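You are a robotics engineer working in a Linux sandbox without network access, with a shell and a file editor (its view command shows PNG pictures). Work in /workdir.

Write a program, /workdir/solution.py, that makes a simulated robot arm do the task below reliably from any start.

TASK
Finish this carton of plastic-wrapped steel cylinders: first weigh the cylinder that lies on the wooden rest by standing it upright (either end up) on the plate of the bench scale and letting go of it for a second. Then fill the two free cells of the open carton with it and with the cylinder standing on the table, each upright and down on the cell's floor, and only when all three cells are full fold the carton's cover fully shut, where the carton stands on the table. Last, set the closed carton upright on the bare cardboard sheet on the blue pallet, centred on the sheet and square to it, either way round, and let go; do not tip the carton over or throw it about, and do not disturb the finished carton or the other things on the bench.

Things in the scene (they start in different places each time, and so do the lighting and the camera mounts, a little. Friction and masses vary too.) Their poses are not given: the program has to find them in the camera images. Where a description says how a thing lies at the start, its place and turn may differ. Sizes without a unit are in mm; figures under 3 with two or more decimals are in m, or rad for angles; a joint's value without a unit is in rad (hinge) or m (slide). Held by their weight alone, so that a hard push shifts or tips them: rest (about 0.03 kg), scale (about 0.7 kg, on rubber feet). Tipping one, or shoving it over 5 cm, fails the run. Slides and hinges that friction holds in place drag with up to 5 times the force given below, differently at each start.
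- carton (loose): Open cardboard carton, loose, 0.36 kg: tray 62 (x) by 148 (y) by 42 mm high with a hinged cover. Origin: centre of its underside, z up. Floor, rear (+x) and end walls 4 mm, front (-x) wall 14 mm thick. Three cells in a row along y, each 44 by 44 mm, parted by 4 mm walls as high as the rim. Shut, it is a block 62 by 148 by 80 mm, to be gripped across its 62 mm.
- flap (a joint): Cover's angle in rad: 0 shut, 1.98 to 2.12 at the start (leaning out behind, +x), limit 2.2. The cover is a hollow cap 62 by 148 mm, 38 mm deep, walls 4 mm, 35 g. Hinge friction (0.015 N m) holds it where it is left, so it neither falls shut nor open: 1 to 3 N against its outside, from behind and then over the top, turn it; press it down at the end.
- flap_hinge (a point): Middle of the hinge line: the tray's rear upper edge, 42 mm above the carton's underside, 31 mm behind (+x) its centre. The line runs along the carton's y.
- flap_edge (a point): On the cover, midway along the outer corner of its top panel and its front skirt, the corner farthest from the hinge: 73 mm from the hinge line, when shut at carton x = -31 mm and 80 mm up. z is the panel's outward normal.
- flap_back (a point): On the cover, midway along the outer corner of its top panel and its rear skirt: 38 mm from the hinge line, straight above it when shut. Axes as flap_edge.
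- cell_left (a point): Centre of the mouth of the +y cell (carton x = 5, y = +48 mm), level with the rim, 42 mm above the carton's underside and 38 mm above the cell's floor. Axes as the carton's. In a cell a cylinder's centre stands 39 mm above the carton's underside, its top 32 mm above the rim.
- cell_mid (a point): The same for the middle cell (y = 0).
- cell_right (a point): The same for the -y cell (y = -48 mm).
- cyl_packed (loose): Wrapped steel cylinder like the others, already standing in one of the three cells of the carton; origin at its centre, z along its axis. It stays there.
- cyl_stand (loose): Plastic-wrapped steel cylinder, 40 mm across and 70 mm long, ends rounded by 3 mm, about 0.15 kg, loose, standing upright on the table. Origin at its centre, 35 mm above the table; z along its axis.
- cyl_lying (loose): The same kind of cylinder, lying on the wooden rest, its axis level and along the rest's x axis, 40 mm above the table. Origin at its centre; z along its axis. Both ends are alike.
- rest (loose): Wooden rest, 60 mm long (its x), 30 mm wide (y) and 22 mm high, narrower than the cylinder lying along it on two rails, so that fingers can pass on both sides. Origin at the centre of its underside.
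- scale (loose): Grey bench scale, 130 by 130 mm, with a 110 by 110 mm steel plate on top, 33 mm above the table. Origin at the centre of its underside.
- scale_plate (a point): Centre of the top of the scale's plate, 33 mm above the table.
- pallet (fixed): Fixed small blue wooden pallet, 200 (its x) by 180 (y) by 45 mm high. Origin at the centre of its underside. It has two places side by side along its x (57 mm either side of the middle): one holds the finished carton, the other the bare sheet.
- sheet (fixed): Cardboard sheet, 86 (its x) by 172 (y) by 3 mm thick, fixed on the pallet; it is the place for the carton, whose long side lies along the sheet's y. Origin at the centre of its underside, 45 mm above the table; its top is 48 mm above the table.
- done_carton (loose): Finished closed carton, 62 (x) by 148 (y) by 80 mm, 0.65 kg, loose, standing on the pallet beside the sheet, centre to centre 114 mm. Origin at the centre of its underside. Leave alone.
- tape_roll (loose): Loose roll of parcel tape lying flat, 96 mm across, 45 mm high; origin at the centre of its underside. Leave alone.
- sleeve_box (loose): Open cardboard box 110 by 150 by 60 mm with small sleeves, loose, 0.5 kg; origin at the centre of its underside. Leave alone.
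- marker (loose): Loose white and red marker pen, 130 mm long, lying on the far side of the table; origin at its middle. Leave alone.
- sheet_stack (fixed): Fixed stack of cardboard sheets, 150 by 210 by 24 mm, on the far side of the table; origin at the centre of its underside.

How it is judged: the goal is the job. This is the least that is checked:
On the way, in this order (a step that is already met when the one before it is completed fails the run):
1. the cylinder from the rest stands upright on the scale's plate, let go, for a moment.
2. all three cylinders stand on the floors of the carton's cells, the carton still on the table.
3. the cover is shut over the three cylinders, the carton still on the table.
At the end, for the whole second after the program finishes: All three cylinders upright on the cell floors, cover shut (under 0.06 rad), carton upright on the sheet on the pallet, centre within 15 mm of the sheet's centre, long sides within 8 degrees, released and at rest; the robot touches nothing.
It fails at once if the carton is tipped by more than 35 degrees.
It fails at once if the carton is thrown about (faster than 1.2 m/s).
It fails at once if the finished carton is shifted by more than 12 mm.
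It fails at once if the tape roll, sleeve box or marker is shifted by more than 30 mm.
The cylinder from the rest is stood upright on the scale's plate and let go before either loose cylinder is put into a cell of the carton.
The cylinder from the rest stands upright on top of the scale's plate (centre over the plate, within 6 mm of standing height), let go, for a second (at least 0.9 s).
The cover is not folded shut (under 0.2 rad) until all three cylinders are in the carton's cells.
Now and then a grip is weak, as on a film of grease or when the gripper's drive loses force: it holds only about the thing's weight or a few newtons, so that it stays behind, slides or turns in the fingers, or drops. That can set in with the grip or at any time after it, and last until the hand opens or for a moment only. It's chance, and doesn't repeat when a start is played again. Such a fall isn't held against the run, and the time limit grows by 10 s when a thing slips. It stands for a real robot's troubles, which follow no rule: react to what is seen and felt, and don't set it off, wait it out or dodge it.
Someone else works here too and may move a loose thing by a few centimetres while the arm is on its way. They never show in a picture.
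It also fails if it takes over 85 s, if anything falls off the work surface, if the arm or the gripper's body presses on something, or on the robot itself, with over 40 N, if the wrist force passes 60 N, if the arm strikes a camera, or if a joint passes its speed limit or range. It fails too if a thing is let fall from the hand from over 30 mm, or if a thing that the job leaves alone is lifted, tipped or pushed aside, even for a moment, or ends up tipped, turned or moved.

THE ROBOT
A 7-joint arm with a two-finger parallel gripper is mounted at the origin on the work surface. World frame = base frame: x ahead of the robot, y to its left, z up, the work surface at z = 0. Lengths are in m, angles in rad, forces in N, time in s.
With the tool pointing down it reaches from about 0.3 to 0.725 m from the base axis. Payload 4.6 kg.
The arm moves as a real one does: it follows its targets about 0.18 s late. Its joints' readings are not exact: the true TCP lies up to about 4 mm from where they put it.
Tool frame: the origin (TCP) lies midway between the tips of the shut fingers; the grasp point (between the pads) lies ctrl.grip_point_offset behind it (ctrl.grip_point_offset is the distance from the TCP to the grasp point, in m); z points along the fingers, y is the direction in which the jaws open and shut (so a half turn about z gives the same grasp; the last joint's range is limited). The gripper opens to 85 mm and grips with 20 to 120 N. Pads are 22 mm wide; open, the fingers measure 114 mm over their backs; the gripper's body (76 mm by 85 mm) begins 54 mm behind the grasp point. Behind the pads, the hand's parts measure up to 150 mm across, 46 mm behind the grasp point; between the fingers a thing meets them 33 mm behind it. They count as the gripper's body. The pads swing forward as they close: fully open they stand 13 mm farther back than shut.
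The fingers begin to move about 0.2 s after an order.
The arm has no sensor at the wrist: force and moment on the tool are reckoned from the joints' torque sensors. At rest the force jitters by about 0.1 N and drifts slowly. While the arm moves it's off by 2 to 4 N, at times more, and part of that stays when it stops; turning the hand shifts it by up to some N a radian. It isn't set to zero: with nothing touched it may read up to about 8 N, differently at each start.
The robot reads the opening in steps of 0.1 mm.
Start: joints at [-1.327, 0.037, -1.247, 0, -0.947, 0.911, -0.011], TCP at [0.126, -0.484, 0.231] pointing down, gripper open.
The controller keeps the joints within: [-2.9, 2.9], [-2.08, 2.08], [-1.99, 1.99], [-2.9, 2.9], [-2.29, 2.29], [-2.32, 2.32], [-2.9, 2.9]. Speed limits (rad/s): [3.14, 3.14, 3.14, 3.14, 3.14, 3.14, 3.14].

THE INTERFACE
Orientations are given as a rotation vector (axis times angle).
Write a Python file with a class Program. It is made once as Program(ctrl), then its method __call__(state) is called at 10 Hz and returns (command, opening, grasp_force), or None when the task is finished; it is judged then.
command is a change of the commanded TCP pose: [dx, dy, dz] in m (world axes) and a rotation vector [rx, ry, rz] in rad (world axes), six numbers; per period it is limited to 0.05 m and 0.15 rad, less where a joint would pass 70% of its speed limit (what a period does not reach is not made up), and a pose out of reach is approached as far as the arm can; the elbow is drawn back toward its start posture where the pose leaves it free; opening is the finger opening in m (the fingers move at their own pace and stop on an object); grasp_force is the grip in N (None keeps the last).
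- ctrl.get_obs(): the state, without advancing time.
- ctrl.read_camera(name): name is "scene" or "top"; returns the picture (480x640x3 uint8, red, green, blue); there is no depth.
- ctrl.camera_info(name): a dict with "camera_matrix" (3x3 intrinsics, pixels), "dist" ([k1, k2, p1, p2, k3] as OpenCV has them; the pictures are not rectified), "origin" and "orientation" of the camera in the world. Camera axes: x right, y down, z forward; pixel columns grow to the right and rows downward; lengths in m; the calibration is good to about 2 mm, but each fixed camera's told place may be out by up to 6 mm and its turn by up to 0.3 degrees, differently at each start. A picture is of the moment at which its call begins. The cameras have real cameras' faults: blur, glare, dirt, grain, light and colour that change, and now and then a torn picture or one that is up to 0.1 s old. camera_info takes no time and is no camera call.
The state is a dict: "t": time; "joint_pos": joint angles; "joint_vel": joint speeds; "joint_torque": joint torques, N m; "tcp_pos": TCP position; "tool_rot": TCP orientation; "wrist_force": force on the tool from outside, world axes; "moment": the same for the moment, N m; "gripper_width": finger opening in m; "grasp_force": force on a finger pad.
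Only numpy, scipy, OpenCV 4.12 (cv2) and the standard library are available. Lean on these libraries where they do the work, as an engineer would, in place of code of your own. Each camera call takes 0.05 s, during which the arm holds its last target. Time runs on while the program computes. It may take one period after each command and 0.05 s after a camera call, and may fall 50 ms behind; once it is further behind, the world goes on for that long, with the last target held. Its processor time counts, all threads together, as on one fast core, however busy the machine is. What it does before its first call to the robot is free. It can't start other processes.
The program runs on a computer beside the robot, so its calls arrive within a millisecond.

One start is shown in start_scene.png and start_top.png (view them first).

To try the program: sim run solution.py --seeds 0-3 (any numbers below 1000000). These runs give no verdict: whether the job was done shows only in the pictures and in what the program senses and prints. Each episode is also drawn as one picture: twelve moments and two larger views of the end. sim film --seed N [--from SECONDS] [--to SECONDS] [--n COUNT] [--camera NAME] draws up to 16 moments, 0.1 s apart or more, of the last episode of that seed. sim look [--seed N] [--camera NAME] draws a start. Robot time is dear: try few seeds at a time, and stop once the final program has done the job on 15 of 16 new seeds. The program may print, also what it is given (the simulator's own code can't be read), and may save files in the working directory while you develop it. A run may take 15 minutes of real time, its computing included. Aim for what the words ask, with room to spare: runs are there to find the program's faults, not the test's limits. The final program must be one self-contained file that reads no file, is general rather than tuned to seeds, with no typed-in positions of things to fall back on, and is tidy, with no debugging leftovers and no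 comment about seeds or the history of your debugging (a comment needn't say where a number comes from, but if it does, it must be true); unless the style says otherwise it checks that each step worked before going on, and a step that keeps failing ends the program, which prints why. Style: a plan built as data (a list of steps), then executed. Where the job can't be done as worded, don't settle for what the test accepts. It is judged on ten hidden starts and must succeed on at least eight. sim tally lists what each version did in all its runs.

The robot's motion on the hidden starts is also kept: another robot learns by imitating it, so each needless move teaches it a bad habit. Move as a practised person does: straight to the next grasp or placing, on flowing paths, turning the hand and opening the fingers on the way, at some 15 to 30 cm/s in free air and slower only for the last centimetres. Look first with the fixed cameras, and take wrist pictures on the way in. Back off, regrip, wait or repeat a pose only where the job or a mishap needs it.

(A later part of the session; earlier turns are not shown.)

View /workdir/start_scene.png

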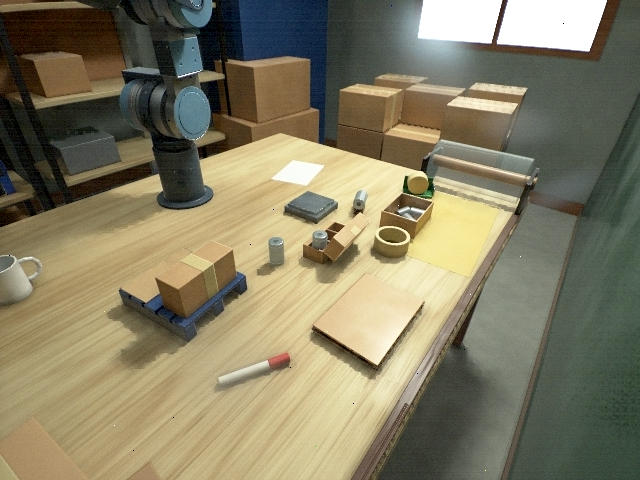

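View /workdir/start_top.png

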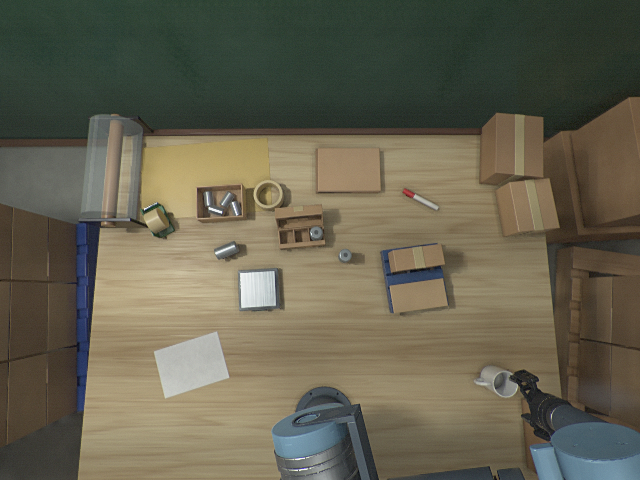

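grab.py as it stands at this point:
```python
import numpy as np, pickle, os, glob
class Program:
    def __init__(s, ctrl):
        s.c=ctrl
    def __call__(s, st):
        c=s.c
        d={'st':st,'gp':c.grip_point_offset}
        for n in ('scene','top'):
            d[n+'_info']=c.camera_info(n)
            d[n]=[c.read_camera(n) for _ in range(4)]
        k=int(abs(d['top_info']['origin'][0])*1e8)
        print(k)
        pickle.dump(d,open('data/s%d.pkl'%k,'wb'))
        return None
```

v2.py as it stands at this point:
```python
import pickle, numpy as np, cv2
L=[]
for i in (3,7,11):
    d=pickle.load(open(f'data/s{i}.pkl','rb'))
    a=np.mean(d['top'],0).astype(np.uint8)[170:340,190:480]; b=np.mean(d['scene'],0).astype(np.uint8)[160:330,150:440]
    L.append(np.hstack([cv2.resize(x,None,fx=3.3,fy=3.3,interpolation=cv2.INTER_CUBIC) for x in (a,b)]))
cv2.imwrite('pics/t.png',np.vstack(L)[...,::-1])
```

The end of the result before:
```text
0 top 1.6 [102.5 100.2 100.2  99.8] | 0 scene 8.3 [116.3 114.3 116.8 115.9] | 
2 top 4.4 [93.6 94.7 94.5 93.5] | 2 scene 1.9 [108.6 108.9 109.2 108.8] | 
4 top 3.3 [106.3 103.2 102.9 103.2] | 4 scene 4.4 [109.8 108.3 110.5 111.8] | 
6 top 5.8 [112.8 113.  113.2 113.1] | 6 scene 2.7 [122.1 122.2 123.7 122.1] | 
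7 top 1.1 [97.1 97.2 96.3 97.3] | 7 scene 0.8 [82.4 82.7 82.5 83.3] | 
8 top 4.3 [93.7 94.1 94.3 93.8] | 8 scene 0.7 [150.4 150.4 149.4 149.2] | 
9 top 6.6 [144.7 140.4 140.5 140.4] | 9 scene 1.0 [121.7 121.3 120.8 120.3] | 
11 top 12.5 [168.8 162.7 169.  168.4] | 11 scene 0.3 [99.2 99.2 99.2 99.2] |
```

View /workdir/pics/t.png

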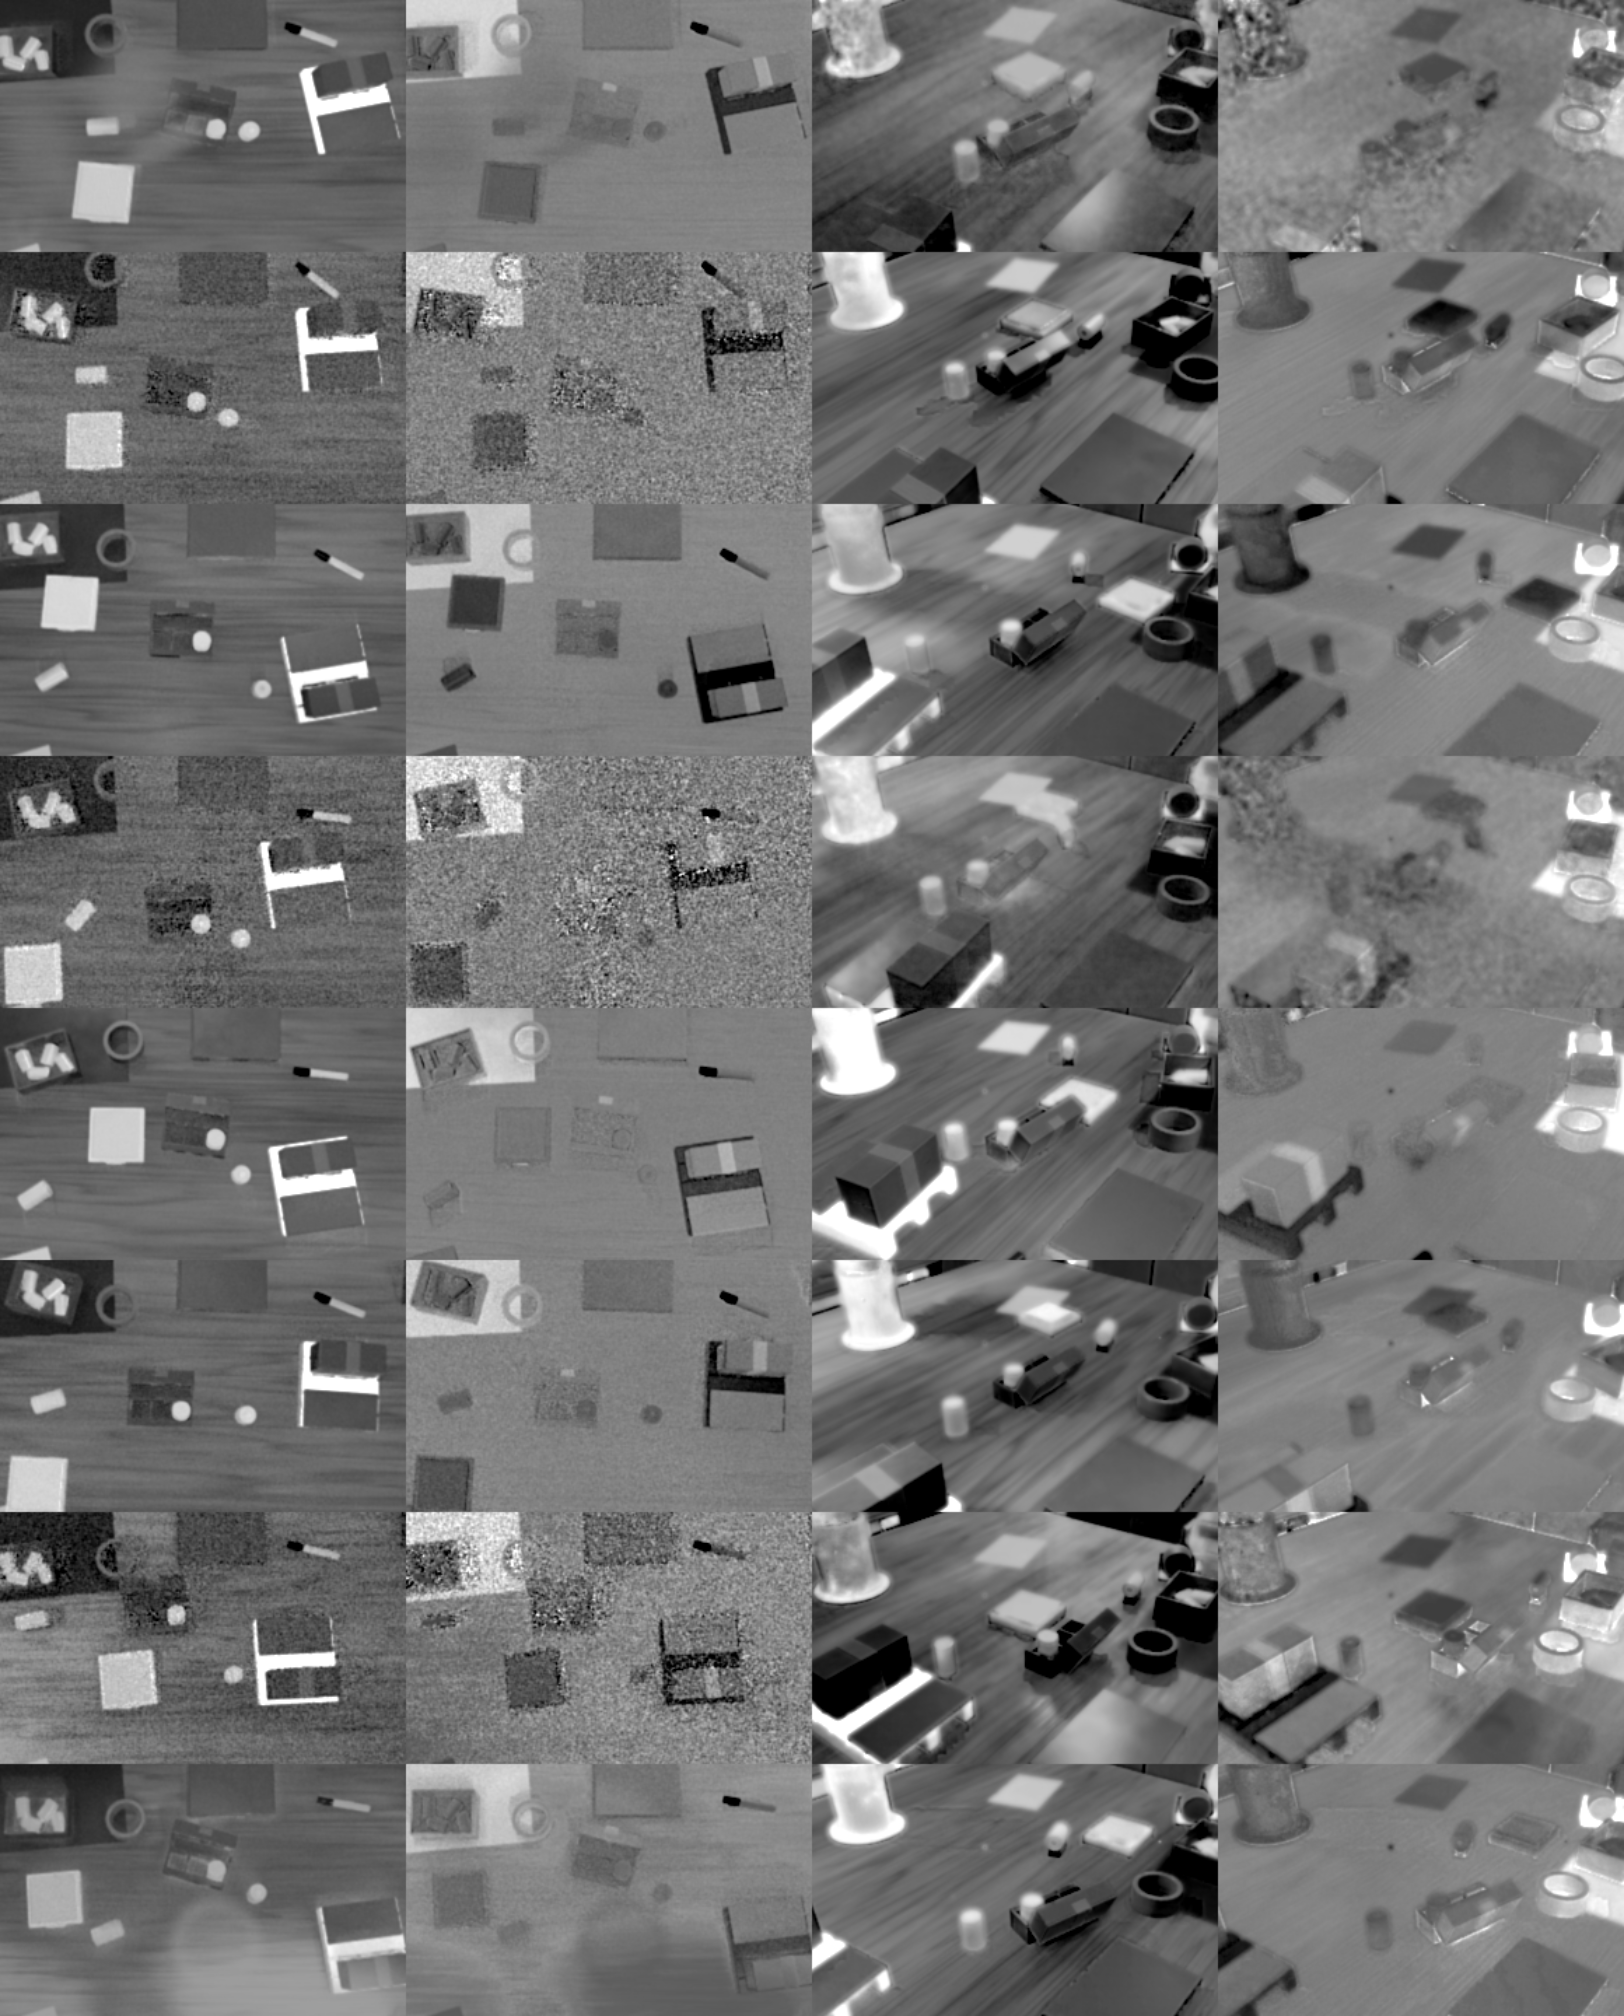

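```bash
cd /workdir; sed -i 's/range(4)/range(3)/' grab.py; sim run grab.py --seeds 12-31 | grep -E '^ +[0-9]+$' > ids; i=12; for k in $(cat ids); do mv data/s$k.pkl data/s$i.pkl; i=$((i+1)); done; ls data
cat > p1_vision.py <<'E'
"""Weigh a cylinder, fill and shut the carton, and set it on the pallet.

Things are found by fitting edge models to the two fixed cameras' pictures. The
job is a list of steps (see make_plan); each step checks its result, and after a
mishap the rest of the list is built again from what is then seen.
"""
from dataclasses import dataclass, field
from itertools import product

import cv2
import numpy as np
from scipy.interpolate import BSpline
from scipy.optimize import least_squares
from scipy.spatial.transform import Rotation

cv2.setNumThreads(1)

X, Y, Z = np.eye(3)

# Sizes of the things, in m.
CYL_RADIUS, CYL_HALF = 0.020, 0.035
REST_AXIS_Z, PLATE_Z, SHEET_Z = 0.040, 0.033, 0.048
CARTON_HALF = np.array([0.031, 0.074])
RIM_Z, CARTON_TOP, FLOOR_Z = 0.042, 0.080, 0.004
CELLS = [np.array([0.005, y, 0.0]) for y in (-0.048, 0.0, 0.048)]
HINGE = np.array([CARTON_HALF[0], 0.0, RIM_Z])
COVER_OPEN = 2.05
REACH = (0.27, 0.76)


def unit(v):
    return v / np.linalg.norm(v, axis=-1, keepdims=True)


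def turn(axis, angle):
    return cv2.Rodrigues(np.asarray(axis, float) * angle)[0]


def heading(v):
    return np.arctan2(v[1], v[0])


def frame_along(axis):
    """A rotation whose z is the given direction."""
    z = unit(axis)
    x = unit(np.cross(Y if abs(z[1]) < 0.9 else X, z))
    return np.column_stack([x, np.cross(z, x), z])


def grid(*axes):
    return np.stack(np.meshgrid(*axes, indexing="ij"), -1).reshape(-1, len(axes))


def span(half, step):
    n = int(round(half / step))
    return np.arange(-n, n + 1) * step


# ---------------------------------------------------------------- shapes

@dataclass
class Solid:
    """A box, or a cylinder along its own z."""
    centre: np.ndarray
    rot: np.ndarray
    half: np.ndarray
    is_round: bool = False

    def hides(self, points, eye):
        """Which points this solid hides from the eye."""
        start = (points - self.centre) @ self.rot
        ray = unit(eye - points) @ self.rot + 1e-9
        half = self.half - 0.0006
        a, b = (-half - start) / ray, (half - start) / ray
        enter, leave = np.minimum(a, b).max(1), np.maximum(a, b).min(1)
        if self.is_round:
            square = (ray[:, :2] ** 2).sum(1)
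            mid = -(start[:, :2] * ray[:, :2]).sum(1) / square
            chord = mid ** 2 - ((start[:, :2] ** 2).sum(1) - half[0] ** 2) / square
            chord = np.sqrt(np.maximum(chord, 0))
            enter, leave = np.maximum(enter, mid - chord), np.minimum(leave, mid + chord)
        return leave > np.maximum(enter, 0.001)

    def distance(self, points):
        local = np.abs((points - self.centre) @ self.rot)
        if self.is_round:
            local[:, 0], local[:, 1] = np.hypot(local[:, 0], local[:, 1]), 0
        return np.linalg.norm(np.maximum(local - self.half, 0), axis=1)


def block(pos, rot, low, high):
    low, high = np.array(low, float), np.array(high, float)
    return Solid(pos + rot @ (low + high) / 2, rot, (high - low) / 2)


def rod(a, b, radius):
    half = np.array([radius, radius, np.linalg.norm(b - a) / 2])
    return Solid((a + b) / 2, frame_along(b - a), half, True)


def line_samples(a, b, step=0.006):
    """Edge samples: rows of point, tangent and outward direction (zero if not used)."""
    a, b = np.array(a, float), np.array(b, float)
    n = max(2, int(np.linalg.norm(b - a) / step))
    points = a + np.outer((np.arange(n) + 0.5) / n, b - a)
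    return np.stack([points, np.tile(unit(b - a), (n, 1)), np.zeros((n, 3))], 1)


def loop_samples(x0, x1, y0, y1, z, step=0.006):
    corners = [(x0, y0, z), (x1, y0, z), (x1, y1, z), (x0, y1, z)]
    return np.concatenate([line_samples(corners[i - 1], corners[i], step) for i in range(4)])


def box_samples(hx, hy, z0, z1, step=0.006):
    posts = [line_samples((x, y, z0), (x, y, z1), step) for x in (-hx, hx) for y in (-hy, hy)]
    return np.concatenate([loop_samples(-hx, hx, -hy, hy, z, step) for z in (z0, z1)] + posts)


def ring_samples(radius, z, n=28):
    a = np.arange(n) * 2 * np.pi / n
    out = np.column_stack([np.cos(a), np.sin(a), np.zeros(n)])
    return np.stack([radius * out + z * Z, np.cross(Z, out), out], 1)


def placed(samples, pos, rot):
    samples = samples @ rot.T
    samples[:, 0] += pos
    return samples


class Thing:
    """A rigid thing with pose [x, y, z, yaw, pitch]; it has edges and solids."""
    local_edges = None
    local_blocks = ()

    def __init__(self, xy, z=0.0, yaw=0.0, pitch=0.0):
        self.pose = np.array([xy[0], xy[1], z, yaw, pitch], float)
        self.score = 0.0

    @property
    def pos(self):
        return self.pose[:3].copy()

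    @property
    def rot(self):
        return turn(Z, self.pose[3])

    def at(self, local):
        return self.pos + self.rot @ np.asarray(local, float)

    def moved_to(self, pose):
        other = type(self).__new__(type(self))
        other.__dict__.update(self.__dict__, pose=np.array(pose, float))
        return other

    def edges(self, eye):
        return placed(self.local_edges, self.pos, self.rot)

    def solids(self):
        return [block(self.pos, self.rot, low, high) for low, high in self.local_blocks]


class Cylinder(Thing):
    """Its axis leans from the vertical by pitch, toward the heading yaw."""
    rings = [ring_samples(CYL_RADIUS - 0.0009, s * (CYL_HALF - 0.0009)) for s in (-1, 1)]

    @property
    def rot(self):
        return turn(Z, self.pose[3]) @ turn(Y, self.pose[4])

    @property
    def upright(self):
        return abs(self.rot[2, 2]) > 0.95

    def edges(self, eye):
        """The outline as seen from the eye, and the near rim of the visible end."""
        view = unit((eye - self.pos) @ self.rot)
        side = unit(np.cross(Z, view))
        parts = []
        for sign, ring in zip((-1, 1), self.rings):
            line = line_samples(sign * CYL_RADIUS * side - 0.032 * Z,
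                                sign * CYL_RADIUS * side + 0.032 * Z, 0.004)
            line[:, 2] = sign * side
            ring = ring.copy()
            ring[:, 2] = (ring[:, 2] + sign * Z) / np.sqrt(2)
            inner = (ring[:, 0, :2] @ view[:2]) * sign * view[2] > 0
            ring[inner, 2] = 0
            parts += [line, ring]
        return placed(np.concatenate(parts), self.pos, self.rot)

    def solids(self):
        return [Solid(self.pos, self.rot, np.array([0.0192, 0.0192, 0.0342]), True)]


class Scale(Thing):
    local_edges = np.concatenate([loop_samples(-0.055, 0.055, -0.055, 0.055, PLATE_Z),
                                  box_samples(0.065, 0.065, 0.005, 0.026)])
    local_blocks = [((-0.065, -0.065, 0.005), (0.065, 0.065, 0.026)),
                    ((-0.055, -0.055, 0.026), (0.055, 0.055, PLATE_Z))]


class Pallet(Thing):
    """The pallet with the bare sheet on its +x place and the finished carton on the other."""
    sheet = np.array([0.057, 0.0, SHEET_Z])
    local_edges = np.concatenate([
        loop_samples(-0.1, 0.1, -0.09, 0.09, 0.045, 0.01),
        loop_samples(0.014, 0.1, -0.086, 0.086, SHEET_Z, 0.008),
        placed(box_samples(*CARTON_HALF, 0.0, CARTON_TOP, 0.008), -0.057 * X + SHEET_Z * Z, np.eye(3))])
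    local_blocks = [((-0.1, -0.09, 0.0), (0.1, 0.09, 0.045)),
                    ((-0.088, -0.074, 0.045), (-0.026, 0.074, SHEET_Z + CARTON_TOP))]


class Carton(Thing):
    """The carton being packed; its pitch is the cover's angle."""
    tray_edges = np.concatenate(
        [box_samples(*CARTON_HALF, 0.0, RIM_Z)]
        + [loop_samples(c[0] - 0.022, c[0] + 0.022, c[1] - 0.022, c[1] + 0.022, RIM_Z, 0.008)
           for c in CELLS])
    cover_edges = placed(box_samples(*CARTON_HALF, RIM_Z, CARTON_TOP), -HINGE, np.eye(3))
    local_blocks = [((-0.031, -0.074, 0.0), (0.031, 0.074, RIM_Z))]

    @property
    def cover_rot(self):
        return self.rot @ turn(Y, self.pose[4])

    def edges(self, eye):
        return np.concatenate([placed(self.tray_edges, self.pos, self.rot),
                               placed(self.cover_edges, self.at(HINGE), self.cover_rot)])

    def solids(self):
        cover = block(self.at(HINGE), self.cover_rot, (-0.062, -0.074, 0.0), (0.0, 0.074, 0.038))
        return super().solids() + [cover]


# ---------------------------------------------------------------- vision

class Camera:
    def __init__(self, info):
        self.matrix = np.array(info["camera_matrix"], float)
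        self.dist = np.array(info["dist"], float)
        self.told = np.array(info["origin"], float), Rotation.from_rotvec(info["orientation"]).as_matrix()
        self.correct(np.zeros(6))

    def correct(self, change):
        """Shift and turn the camera away from its told pose."""
        self.eye = self.told[0] + change[:3]
        self.rot = turn(change[3:], 1.0) @ self.told[1]

    def project(self, points):
        local = (np.reshape(points, (-1, 3)) - self.eye) @ self.rot
        return cv2.projectPoints(local, np.zeros(3), np.zeros(3), self.matrix, self.dist)[0][:, 0]

    def on_level(self, pixels, z):
        """Where the rays through these pixels meet the height z."""
        flat = cv2.undistortPoints(np.reshape(pixels, (-1, 1, 2)).astype(float), self.matrix, self.dist)
        rays = np.column_stack([flat[:, 0], np.ones(len(flat))]) @ self.rot.T
        return self.eye + rays * (z - self.eye[2]) / rays[:, 2:]


def brightness_and_blueness(image):
    """Logarithmic channels. Steel and the pallet are bluer than wood and cardboard."""
    image = image.astype(np.float32) + 12
    return np.log(image @ np.float32([0.3, 0.59, 0.11])), np.log(image[..., 2] / image[..., 0])


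@dataclass
class View:
    camera: Camera
    image: np.ndarray
    blockers: list = field(default_factory=list)

    def edge_field(self, low, high):
        """Edge direction (as a doubled angle) and blueness slope of a window, at twice the size."""
        crop = cv2.resize(self.image[low[1]:high[1], low[0]:high[0]], None, fx=2, fy=2,
                          interpolation=cv2.INTER_CUBIC)
        slopes = []
        for channel, blur in zip(brightness_and_blueness(crop), (0.8, 1.6)):
            channel = cv2.GaussianBlur(channel, (0, 0), blur)
            slopes += [cv2.Sobel(channel, -1, dx, 1 - dx, scale=2.5) for dx in (1, 0)]
        gx, gy, bx, by = slopes
        xx, yy, xy = gx * gx + bx * bx, gy * gy + by * by, gx * gy + bx * by
        strength = np.sqrt(xx + yy + 0.1)
        strength *= np.sqrt(strength)
        blue = np.sqrt(np.sqrt(bx * bx + by * by + 0.1))
        return cv2.merge([(xx - yy) / strength, 2 * xy / strength, bx / blue, by / blue])

    def blobs(self, threshold):
        """Pixel lists of the patches that are bluer than the bench around them."""
        blue = cv2.GaussianBlur(brightness_and_blueness(self.image)[1], (0, 0), 1.0)
        coarse = np.clip(blue[::4, ::4] * 100 + 150, 0, 255).astype(np.uint8)
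        around = cv2.resize(cv2.medianBlur(coarse, 25), blue.shape[::-1]) / 100 - 1.5
        mask = cv2.morphologyEx((blue - around > threshold).astype(np.uint8), cv2.MORPH_OPEN,
                                np.ones((3, 3), np.uint8))
        contours = cv2.findContours(mask, cv2.RETR_LIST, cv2.CHAIN_APPROX_NONE)[0]
        return [c[:, 0] for c in contours if cv2.contourArea(c) > 30]


class EdgeMatch:
    """How well a thing's visible edges lie on a picture's, for small changes of its pose."""

    def __init__(self, thing, view, others, moves, reach):
        camera = view.camera
        edges = thing.edges(camera.eye)
        seen = np.ones(len(edges), bool)
        for solid in thing.solids():
            seen &= ~solid.hides(edges[:, 0], camera.eye)
        self.possible = seen.sum()
        for solid in view.blockers + others:
            seen &= ~solid.hides(edges[:, 0], camera.eye)
        pixels = camera.project(edges[:, 0])
        seen &= (np.abs(pixels - (320, 240)) < (315, 235)).all(1)
        self.weight = 0.0
        if seen.sum() < 6:
            return
        edges, pixels = edges[seen], pixels[seen]
        along, outward = (camera.project(edges[:, 0] + 1e-3 * edges[:, k]) - pixels for k in (1, 2))
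        length = np.linalg.norm(along, axis=1)
        normal = along[:, ::-1] * (1, -1) / length[:, None]
        inward = -np.sign((normal * outward).sum(1))[:, None] * normal
        share = length / length.max()
        self.weights = (share[:, None] * np.column_stack(
            [normal[:, 0] ** 2 - normal[:, 1] ** 2, 2 * normal.prod(1), 0.7 * inward])).astype(np.float32).ravel()
        self.weight = share.sum()
        self.count = seen.sum()
        rates = np.array([camera.project(thing.moved_to(thing.pose + 1e-4 * move).edges(camera.eye)[seen, 0])
                          - pixels for move in moves]) / 1e-4
        margin = np.tensordot(reach, np.abs(rates), 1) + 6
        low = np.maximum((pixels - margin).min(0), 0).astype(int)
        self.field = view.edge_field(low, (pixels + margin).max(0).astype(int))
        self.pixels = (2 * (pixels - low) + 0.5).astype(np.float32).ravel()
        self.rates = (2 * rates).astype(np.float32).reshape(len(moves), -1)

    def __call__(self, changes):
        where = (self.pixels + changes.astype(np.float32) @ self.rates).reshape(len(changes), -1, 2)
        return cv2.remap(self.field, where, None, cv2.INTER_LINEAR).reshape(len(changes), -1) @ self.weights


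MOVE_X, MOVE_Y, MOVE_Z, MOVE_YAW, MOVE_PITCH = np.eye(5)


def search(thing, views, others, freedoms, polish=3):
    """The best-fitting copy of a thing. Freedoms are (pose change, half range, step) triples.

    The copy's score is its mean edge strength, and its seen the share of its edges not hidden.
    """
    moves = np.array([f[0] for f in freedoms])
    reach, step = np.array([f[1:] for f in freedoms]).T
    solids = [solid for other in others for solid in other.solids()]
    matches = [EdgeMatch(thing, view, solids, moves, reach) for view in views]
    matches = [m for m in matches if m.weight > 0]
    best, total = np.zeros(len(moves)), 0.0
    changes = grid(*map(span, reach, step))
    for _ in range(polish + 1 if matches else 0):
        totals = sum(m(best + changes) for m in matches)
        best, total = best + changes[totals.argmax()], totals.max()
        step = step / 2
        changes = grid(*[(-s, 0, s) for s in step])
    found = thing.moved_to(thing.pose + best @ moves)
    found.score = total / (sum(m.weight for m in matches) + 8)
    found.seen = max((m.count / m.possible for m in matches), default=0.0)
    return found


def slide(thing, shift, spin=0.0, step=0.004):
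    """The freedoms of a thing that slides and turns on a level surface."""
    freedoms = [(MOVE_X, shift, step), (MOVE_Y, shift, step)]
    if spin and not (isinstance(thing, Cylinder) and thing.upright):
        freedoms.append((MOVE_YAW, spin, min(spin, step * (40 if isinstance(thing, Cylinder) else 18))))
    return freedoms


def refine(thing, views, others=(), cover=0.0):
    freedoms = slide(thing, 0.002, 0.03, 0.002) + ([(MOVE_PITCH, cover, 0.04)] if cover else [])
    return search(thing, views, others, freedoms, polish=4)


def best_of(things):
    return max(things, key=lambda thing: thing.score)


def within_reach(point):
    return point[0] > 0.1 and REACH[0] < np.hypot(*point[:2]) < REACH[1]


def patches(view, z, thresholds):
    """Centre, length, width and heading of each bluish patch in reach, taken to lie at height z."""
    for threshold in thresholds:
        for blob in view.blobs(threshold):
            points = view.camera.on_level(blob, z)[:, :2]
            centre, size, angle = cv2.minAreaRect(points.astype(np.float32))
            if within_reach(centre):
                yield np.array(centre), max(size), min(size), np.radians(angle + 90 * (size[0] < size[1]))


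def distinct(things, gap):
    """The things in order of score, without those that lie on a better one."""
    kept = []
    for thing in sorted(things, key=lambda thing: -thing.score):
        if all(np.linalg.norm(thing.pos[:2] - k.pos[:2]) > gap for k in kept):
            kept.append(thing)
    return kept


class Mishap(Exception):
    """A step did not work."""


def confirm(candidates, top, scene, name, others=(), keep=4):
    """Of candidates found from above, the one that the scene camera also shows best."""
    if not candidates:
        raise Mishap(f"cannot find the {name}")
    pairs = []
    for thing in sorted(candidates, key=lambda thing: -thing.score)[:keep]:
        above = refine(thing, [top], others)
        aside = search(above, [scene], others, slide(above, 0.016))
        pairs.append((above, refine(aside, [scene], others)))
    return max(pairs, key=lambda pair: pair[0].score + pair[1].score)


def align_cameras(cameras, pairs):
    """Correct both cameras, within their stated errors, until they agree on where things are."""
    marks = [[thing.pos + (0 if isinstance(thing, Cylinder) else 0.045) * Z for thing in pair] for pair in pairs]
    marks = np.array(marks).transpose(1, 0, 2)
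    pixels = [camera.project(m) for camera, m in zip(cameras, marks)]
    spread = np.tile(np.repeat([0.003, 0.0025], 3), 2)

    def misfit(v):
        points = marks[0] + np.pad(v[12:].reshape(-1, 2), ((0, 0), (0, 1))) * 0.003
        errors = [v[:12]]
        for camera, change, seen in zip(cameras, (v[:12] * spread).reshape(2, 6), pixels):
            camera.correct(change)
            errors.append((camera.project(points) - seen).ravel() / 0.25)
        return np.concatenate(errors)

    solution = least_squares(misfit, np.zeros(12 + 2 * len(pairs)), loss="soft_l1", f_scale=1.5, ftol=1e-4).x
    misfit(solution)
    return [pair[0].moved_to(pair[0].pose + np.r_[shift * 0.003, 0, 0, 0])
            for pair, shift in zip(pairs, solution[12:].reshape(-1, 2))]


def survey(top, scene):
    """Find everything that the job needs in a pair of pictures with the arm out of the way."""
    found = list(patches(top, REST_AXIS_Z, (0.07, 0.14, 0.25)))

    pallets = []
    for centre, length, width, angle in patches(top, 0.045, (0.25, 0.45)):
        if 0.15 < length < 0.25 and width > 0.025:
            for thing in (Pallet(centre, yaw=angle + k * np.pi / 2) for k in range(4)):
                pallets.append(search(thing, [top], [], slide(thing, 0.03, 0.1, 0.005), 1))
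    pallet = confirm(pallets, top, scene, "pallet", keep=2)

    scales = [Scale(centre, yaw=angle) for centre, length, width, angle in found if 0.1 < width and length < 0.18]
    scale = confirm([search(s, [top], [], slide(s, 0.012, 0.07), 1) for s in distinct(scales, 0.008)],
                    top, scene, "scale", keep=2)

    def on_free_table(point):
        return all(s.distance(np.array([[*point[:2], 0.02]]))[0] > 0.01
                   for s in pallet[0].solids() + scale[0].solids())

    small = [Cylinder(centre, REST_AXIS_Z, angle, np.pi / 2) for centre, length, width, angle in found
             if 0.02 < width < 0.07 and length < 0.1 and on_free_table(centre)]
    small = distinct(small, 0.008)
    standing = [Cylinder(top.camera.on_level(top.camera.project(c.pos), 0.055)[0], CYL_HALF) for c in small]
    standing = distinct([search(c, [top], [], slide(c, 0.012), 1) for c in standing], 0.03)

    cartons = []
    for cylinder in standing[:4]:
        for cell, yaw in product(range(3), span(0.75, 0.25)):
            carton = Carton(cylinder.pos - turn(Z, yaw) @ CELLS[cell], 0.0, yaw, COVER_OPEN)
            about_cell = MOVE_YAW - np.r_[np.cross(Z, cylinder.pos - carton.pos), 0, 0]
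            carton = search(carton, [top], [], slide(carton, 0.003, step=0.003) + [(about_cell, 0.12, 0.04)], 0)
            carton.packed = cell
            cartons.append(carton)
    carton = confirm(cartons, top, scene, "carton")
    packed = Cylinder(carton[0].at(CELLS[carton[0].packed]), FLOOR_Z + CYL_HALF)
    others = [pallet[0], scale[0], carton[0], packed]

    stand = confirm([c for c in standing if np.linalg.norm(c.pos - packed.pos) > 0.04],
                    top, scene, "standing cylinder", others)
    small = [c for c in small if min(np.linalg.norm(c.pos - o.pos) for o in (packed, stand[0])) > 0.05]
    lying = confirm(distinct([search(c, [top], [], slide(c, 0.012, 0.3), 1) for c in small], 0.02),
                    top, scene, "lying cylinder", others)

    carton = [refine(c, [view], [packed], cover=0.08) for c, view in zip(carton, (top, scene))]
    pairs = [pallet, scale, carton, stand, lying]
    things = align_cameras([top.camera, scene.camera], pairs)
    survey.pairs = pairs #DBG
    return [refine(t, [top, scene], [o for o in things + [packed] if o is not t],
                   cover=0.04 * isinstance(t, Carton)) for t in things]
E
cat > tv.py <<'E'
import pickle,sys,time,numpy as np,cv2
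from p1_vision import *
def draw(view,things,k=3):
    im=cv2.resize(view.image,None,fx=k,fy=k,interpolation=cv2.INTER_CUBIC)
    sol=[s for t in things for s in t.solids()]+view.blockers
    for t in things:
        e=t.edges(view.camera.eye)[:,0]; ok=np.ones(len(e),bool)
        for s in sol: ok&=~s.hides(e,view.camera.eye)
        if ok.any():
          for u in view.camera.project(e[ok]): cv2.circle(im,tuple(np.round((u+.5)*k-.5).astype(int)),1,(0,255,0),-1)
    return im
if __name__=='__main__':
  np.set_printoptions(precision=3,suppress=True,linewidth=200)
  L=[]
  for i in eval(sys.argv[1]):
    d=pickle.load(open(f'data/s{i}.pkl','rb'))
    V=[View(Camera(d[n+'_info']),np.median(d[n][:3],0).astype(np.uint8)) for n in('top','scene')]
    t=time.process_time()
    try: T=survey(*V)
    except Mishap as e: print(i,e); continue
    t=time.process_time()-t
    pk=Cylinder(T[2].at(CELLS[T[2].packed]),.039)
    res=[]
    for x in T:
        o=[y for y in T+[pk] if y is not x]
        a,b=[refine(x,[v],o) for v in V]; res.append('%.2f %.2f (%4.1f %4.1f %4.1f)'%(a.score,b.score,*((a.pose-b.pose)[:2]*1e3),np.degrees(a.pose[3]-b.pose[3])))
    print(i,'%.2f'%t,T[2].packed,'%.2f'%T[2].pose[4],' | '.join(res))
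    L.append(np.hstack([draw(V[0],T+[pk])[500:1000,570:1470],draw(V[1],T+[pk])[500:1000,350:1350]]))
  cv2.imwrite('pics/t.png',np.vstack(L[:4])[...,::-1])
E
OMP_NUM_THREADS=1 python3 tv.py 'range(32)'
```

View /workdir/pics/t.png

```text
exp1.pkl
s0.pkl
s1.pkl
s10.pkl
s11.pkl
s12.pkl
s13.pkl
s14.pkl
s15.pkl
s16.pkl
s17.pkl
s18.pkl
s19.pkl
s2.pkl
s20.pkl
s21.pkl
s22.pkl
s23.pkl
s24.pkl
s25.pkl
s26.pkl
s27.pkl
s28.pkl
s29.pkl
s3.pkl
s30.pkl
s31.pkl
s4.pkl
s5.pkl
s6.pkl
s7.pkl
s8.pkl
s9.pkl
0 1.09 0 2.07 1.13 0.89 (-0.1  0.6  0.9) | 1.21 0.78 (-0.4  0.0  0.1) | 0.62 1.02 (-1.0 -0.9  0.5) | 1.59 1.18 ( 1.4 -1.8  0.0) | 1.31 1.05 ( 1.4 -0.3 -1.7)
1 1.10 0 2.01 1.41 1.16 (-1.5  1.0  0.1) | 1.21 1.11 (-1.5  1.0 -0.5) | 0.78 1.01 (-1.2 -0.5 -0.1) | 1.54 1.39 (-0.2 -0.6  0.0) | 1.50 1.26 ( 1.0 -0.8 -0.4)
2 1.09 0 2.04 1.29 1.03 (-0.6  0.0  0.2) | 1.27 1.14 (-1.6  1.2 -0.2) | 1.01 1.28 ( 0.1 -1.6  0.5) | 1.46 1.17 (-0.4  0.3  0.0) | 1.56 1.25 ( 1.8  0.3 -0.5)
3 1.09 0 1.98 1.35 1.34 (-0.1  0.2 -0.1) | 1.16 1.07 (-3.4  4.0 -0.1) | 0.95 1.22 ( 0.0 -0.4 -1.1) | 1.54 1.30 (-0.4 -0.4  0.0) | 1.52 1.33 ( 0.9 -0.4 -0.4)
4 0.96 0 2.04 1.44 1.18 (-0.1  1.1 -0.5) | 1.12 1.15 ( 0.8  1.6  1.0) | 0.72 1.20 (-1.9 -1.8  0.5) | 1.43 1.07 ( 2.2 -1.6  0.0) | 1.46 1.32 ( 1.2 -1.9 -0.3)
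5 1.01 0 1.97 1.27 0.94 (-1.4  1.7 -0.3) | 1.19 1.23 (-0.9  2.7 -1.1) | 0.83 1.33 (-0.5 -1.3 -0.3) | 1.50 1.28 ( 1.2 -1.3  0.0) | 1.28 1.30 (-0.1 -0.1  0.9)
6 1.07 0 2.10 1.15 0.86 (-0.6  0.5  0.4) | 1.22 0.98 (-0.4  2.6 -0.1) | 0.75 0.88 (-0.9  0.1 -0.6) | 1.41 1.19 ( 1.1 -1.5  0.0) | 1.45 1.01 ( 1.1 -2.2 -0.9)
7 1.21 0 2.01 0.71 0.27 ( 2.5  4.7 -2.9) | 1.25 1.14 (-2.0  0.8  0.4) | 0.95 1.08 ( 0.2 -1.0 -0.5) | 1.41 1.23 (-1.5 -1.9  0.0) | 1.43 1.27 ( 0.0  0.0 -0.1)
8 1.31 0 2.09 0.69 0.45 (-1.0  3.5 -2.1) | 1.23 1.20 (-0.9 -0.3  0.0) | 0.87 1.05 (-1.5 -1.3 -0.4) | 1.49 1.06 (-3.9 -0.6  0.0) | 1.47 1.19 ( 0.4  0.6 -2.7)
9 1.28 0 2.05 1.60 1.25 (-0.7  0.9  0.0) | 1.32 1.04 ( 0.2  0.6 -0.9) | 0.84 1.36 ( 0.4 -1.4 -0.3) | 1.49 1.32 ( 1.6 -1.8  0.0) | 1.51 1.11 ( 0.0 -0.4 -2.3)
10 1.32 0 2.02 1.14 1.05 (-0.5  1.6  0.5) | 1.18 0.97 ( 0.6  0.0 -0.8) | 0.83 1.16 (-0.5 -0.9  0.3) | 1.51 1.32 ( 0.5  0.0  0.0) | 1.50 1.31 ( 0.1 -0.6  0.2)
11 1.32 0 1.98 0.91 1.25 ( 0.1  0.1 -0.3) | 1.01 1.09 (-0.5  2.7 -0.1) | 0.64 1.26 (-0.9 -0.6  0.0) | 1.15 1.16 (-0.4  0.6  0.0) | 1.13 1.32 ( 1.1 -1.4 -0.9)
12 1.29 0 2.01 1.24 1.09 (-1.8  0.9  0.1) | 1.34 0.91 (-0.6  2.0  0.2) | 1.01 1.07 (-1.4  0.4  0.5) | 1.56 0.99 ( 0.0  0.6  0.0) | 1.48 1.28 ( 0.1 -2.4 -1.1)
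13 1.36 0 1.97 1.21 1.33 ( 0.4  0.6  0.2) | 1.19 0.94 ( 1.0  0.7 -0.8) | 0.71 1.09 ( 0.3 -0.4  0.1) | 1.42 1.33 ( 0.9 -0.7  0.0) | 1.23 1.29 (-0.2 -0.2  0.8)
14 1.22 0 2.06 1.21 0.89 (-1.0  1.6  0.3) | 1.23 1.01 (-0.5  1.7 -0.3) | 1.08 0.79 ( 0.0  0.1  0.8) | 1.31 1.24 (-1.2  1.0  0.0) | 1.41 1.24 ( 1.4 -2.4 -3.0)
15 1.36 0 2.04 1.30 1.24 (-0.1  0.1  0.1) | 1.36 1.00 (-1.8  2.8  0.4) | 1.06 0.92 (-0.2  0.6 -0.1) | 1.44 1.28 (-0.2  0.4  0.0) | 1.52 1.33 ( 2.6 -4.6  0.0)
16 1.00 0 2.06 1.17 0.96 (-1.6 -1.0 -1.0) | 1.10 1.07 (-1.5  3.1  0.9) | 0.94 1.09 (-1.4  0.1  0.3) | 1.43 1.22 (-1.4  0.1  0.0) | 1.54 1.30 ( 1.4 -1.6 -1.3)
17 1.14 0 1.99 1.27 0.93 (-0.9  1.4  0.0) | 1.19 0.84 ( 0.2  0.9 -0.9) | 0.87 1.08 ( 0.2  0.0 -1.3) | 1.44 1.09 ( 0.7 -1.0  0.0) | 1.49 1.09 ( 0.4 -0.6  0.1)
18 1.22 0 2.01 0.65 0.24 (-2.0 -1.6 -2.9) | 1.10 1.11 ( 0.2  2.0  0.4) | 0.61 1.02 (-1.9  1.3 -0.3) | 1.45 0.80 (-3.7  0.3  0.0) | 1.50 1.18 ( 0.2  0.0 -0.6)
19 1.13 0 2.02 0.90 1.29 (-0.1  0.9  0.2) | 1.22 1.13 (-0.9  0.2  0.1) | 0.92 1.12 (-0.5  0.8  0.4) | 1.41 1.22 ( 1.0  0.1  0.0) | 1.61 1.28 ( 2.4 -2.9 -1.5)
20 1.18 0 2.02 1.27 1.24 ( 0.4 -0.1  0.5) | 1.36 1.18 (-3.0  3.9  0.8) | 0.84 1.09 ( 0.1 -0.1  0.6) | 1.34 1.09 ( 0.4 -0.1  0.0) | 1.40 1.26 ( 1.0 -1.5 -1.1)
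21 1.27 0 2.05 1.28 1.10 (-0.5 -0.6 -0.4) | 1.30 1.06 (-2.7  2.6 -1.0) | 1.09 0.93 ( 0.5  0.2 -0.1) | 1.45 1.32 (-0.2 -0.5  0.0) | 1.62 1.00 ( 2.5 -3.4  3.1)
22 1.53 0 2.03 1.26 0.95 (-0.6  0.1  0.1) | 1.33 1.00 (-1.2  2.1  0.1) | 1.16 1.11 ( 0.3 -0.1 -0.2) | 1.43 1.11 ( 0.1 -1.0  0.0) | 1.53 1.09 ( 1.1 -1.6 -2.3)
23 1.39 0 2.05 1.13 0.93 (-0.6  0.5 -0.2) | 1.29 1.14 (-0.6  1.4  1.0) | 0.97 1.08 ( 0.6 -0.4 -0.5) | 1.39 1.40 (-0.9 -0.3  0.0) | 1.45 1.46 ( 1.9 -2.9 -1.1)
24 1.25 0 2.03 1.29 1.41 (-0.5  2.5  0.3) | 1.44 1.10 (-1.6  2.0 -0.2) | 0.78 0.90 (-0.6 -2.0  0.2) | 1.51 1.33 (-0.1  0.9  0.0) | 1.78 1.36 ( 0.4  1.0 -2.0)
25 1.30 0 1.98 1.22 0.88 ( 0.2  0.4  0.3) | 1.14 1.07 (-3.6  3.6 -0.2) | 0.90 0.93 ( 0.0  0.6  0.3) | 1.38 1.29 (-0.6 -0.1  0.0) | 1.64 1.24 ( 0.0 -2.7  1.5)
26 1.13 0 2.09 0.99 1.34 (-3.1  1.5 -0.6) | 0.90 1.20 (-5.0  3.0 -0.8) | 0.75 1.23 ( 0.2  0.4 -0.5) | 1.24 1.16 ( 1.5 -1.0  0.0) | 1.53 1.47 ( 2.1 -1.1 -0.5)
27 1.28 0 2.10 1.33 1.24 (-0.6  0.7  0.0) | 1.30 1.01 ( 0.0  3.1  0.6) | 0.96 0.90 (-0.4 -0.4  0.2) | 1.45 1.08 (-0.5 -0.5  0.0) | 1.47 1.21 ( 0.4 -2.2 -0.5)
28 1.22 0 1.98 1.14 1.32 ( 0.3  0.2  0.3) | 1.33 1.18 (-2.1  2.6  0.2) | 0.97 0.89 ( 0.0 -0.1 -0.1) | 1.36 1.20 (-0.5  0.3  0.0) | 1.59 1.62 ( 1.2 -1.2  1.0)
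29 1.16 0 1.99 1.45 0.87 ( 0.2  1.0 -0.1) | 1.24 0.61 (-1.1  1.0 -0.3) | 1.12 0.60 (-0.4 -0.9 -0.3) | 1.57 1.02 (-0.2  0.6  0.0) | 1.55 0.75 (-0.5 -0.1 -1.5)
30 1.03 0 2.06 1.31 1.10 ( 2.2  2.5  0.2) | 1.29 1.04 (-2.4 -1.0  0.0) | 1.14 1.09 ( 1.0  2.1  0.8) | 1.49 1.22 ( 0.5  0.9  0.0) | 1.56 1.06 ( 0.4  0.6  0.9)
31 1.27 0 2.04 1.40 1.29 ( 3.9  0.3  0.4) | 1.17 1.01 ( 0.8  3.3  0.2) | 0.75 1.01 ( 0.8 -0.6  0.6) | 1.26 0.90 ( 1.9 -0.8  0.0) | 1.37 1.34 ( 1.9 -3.9  1.5)
```

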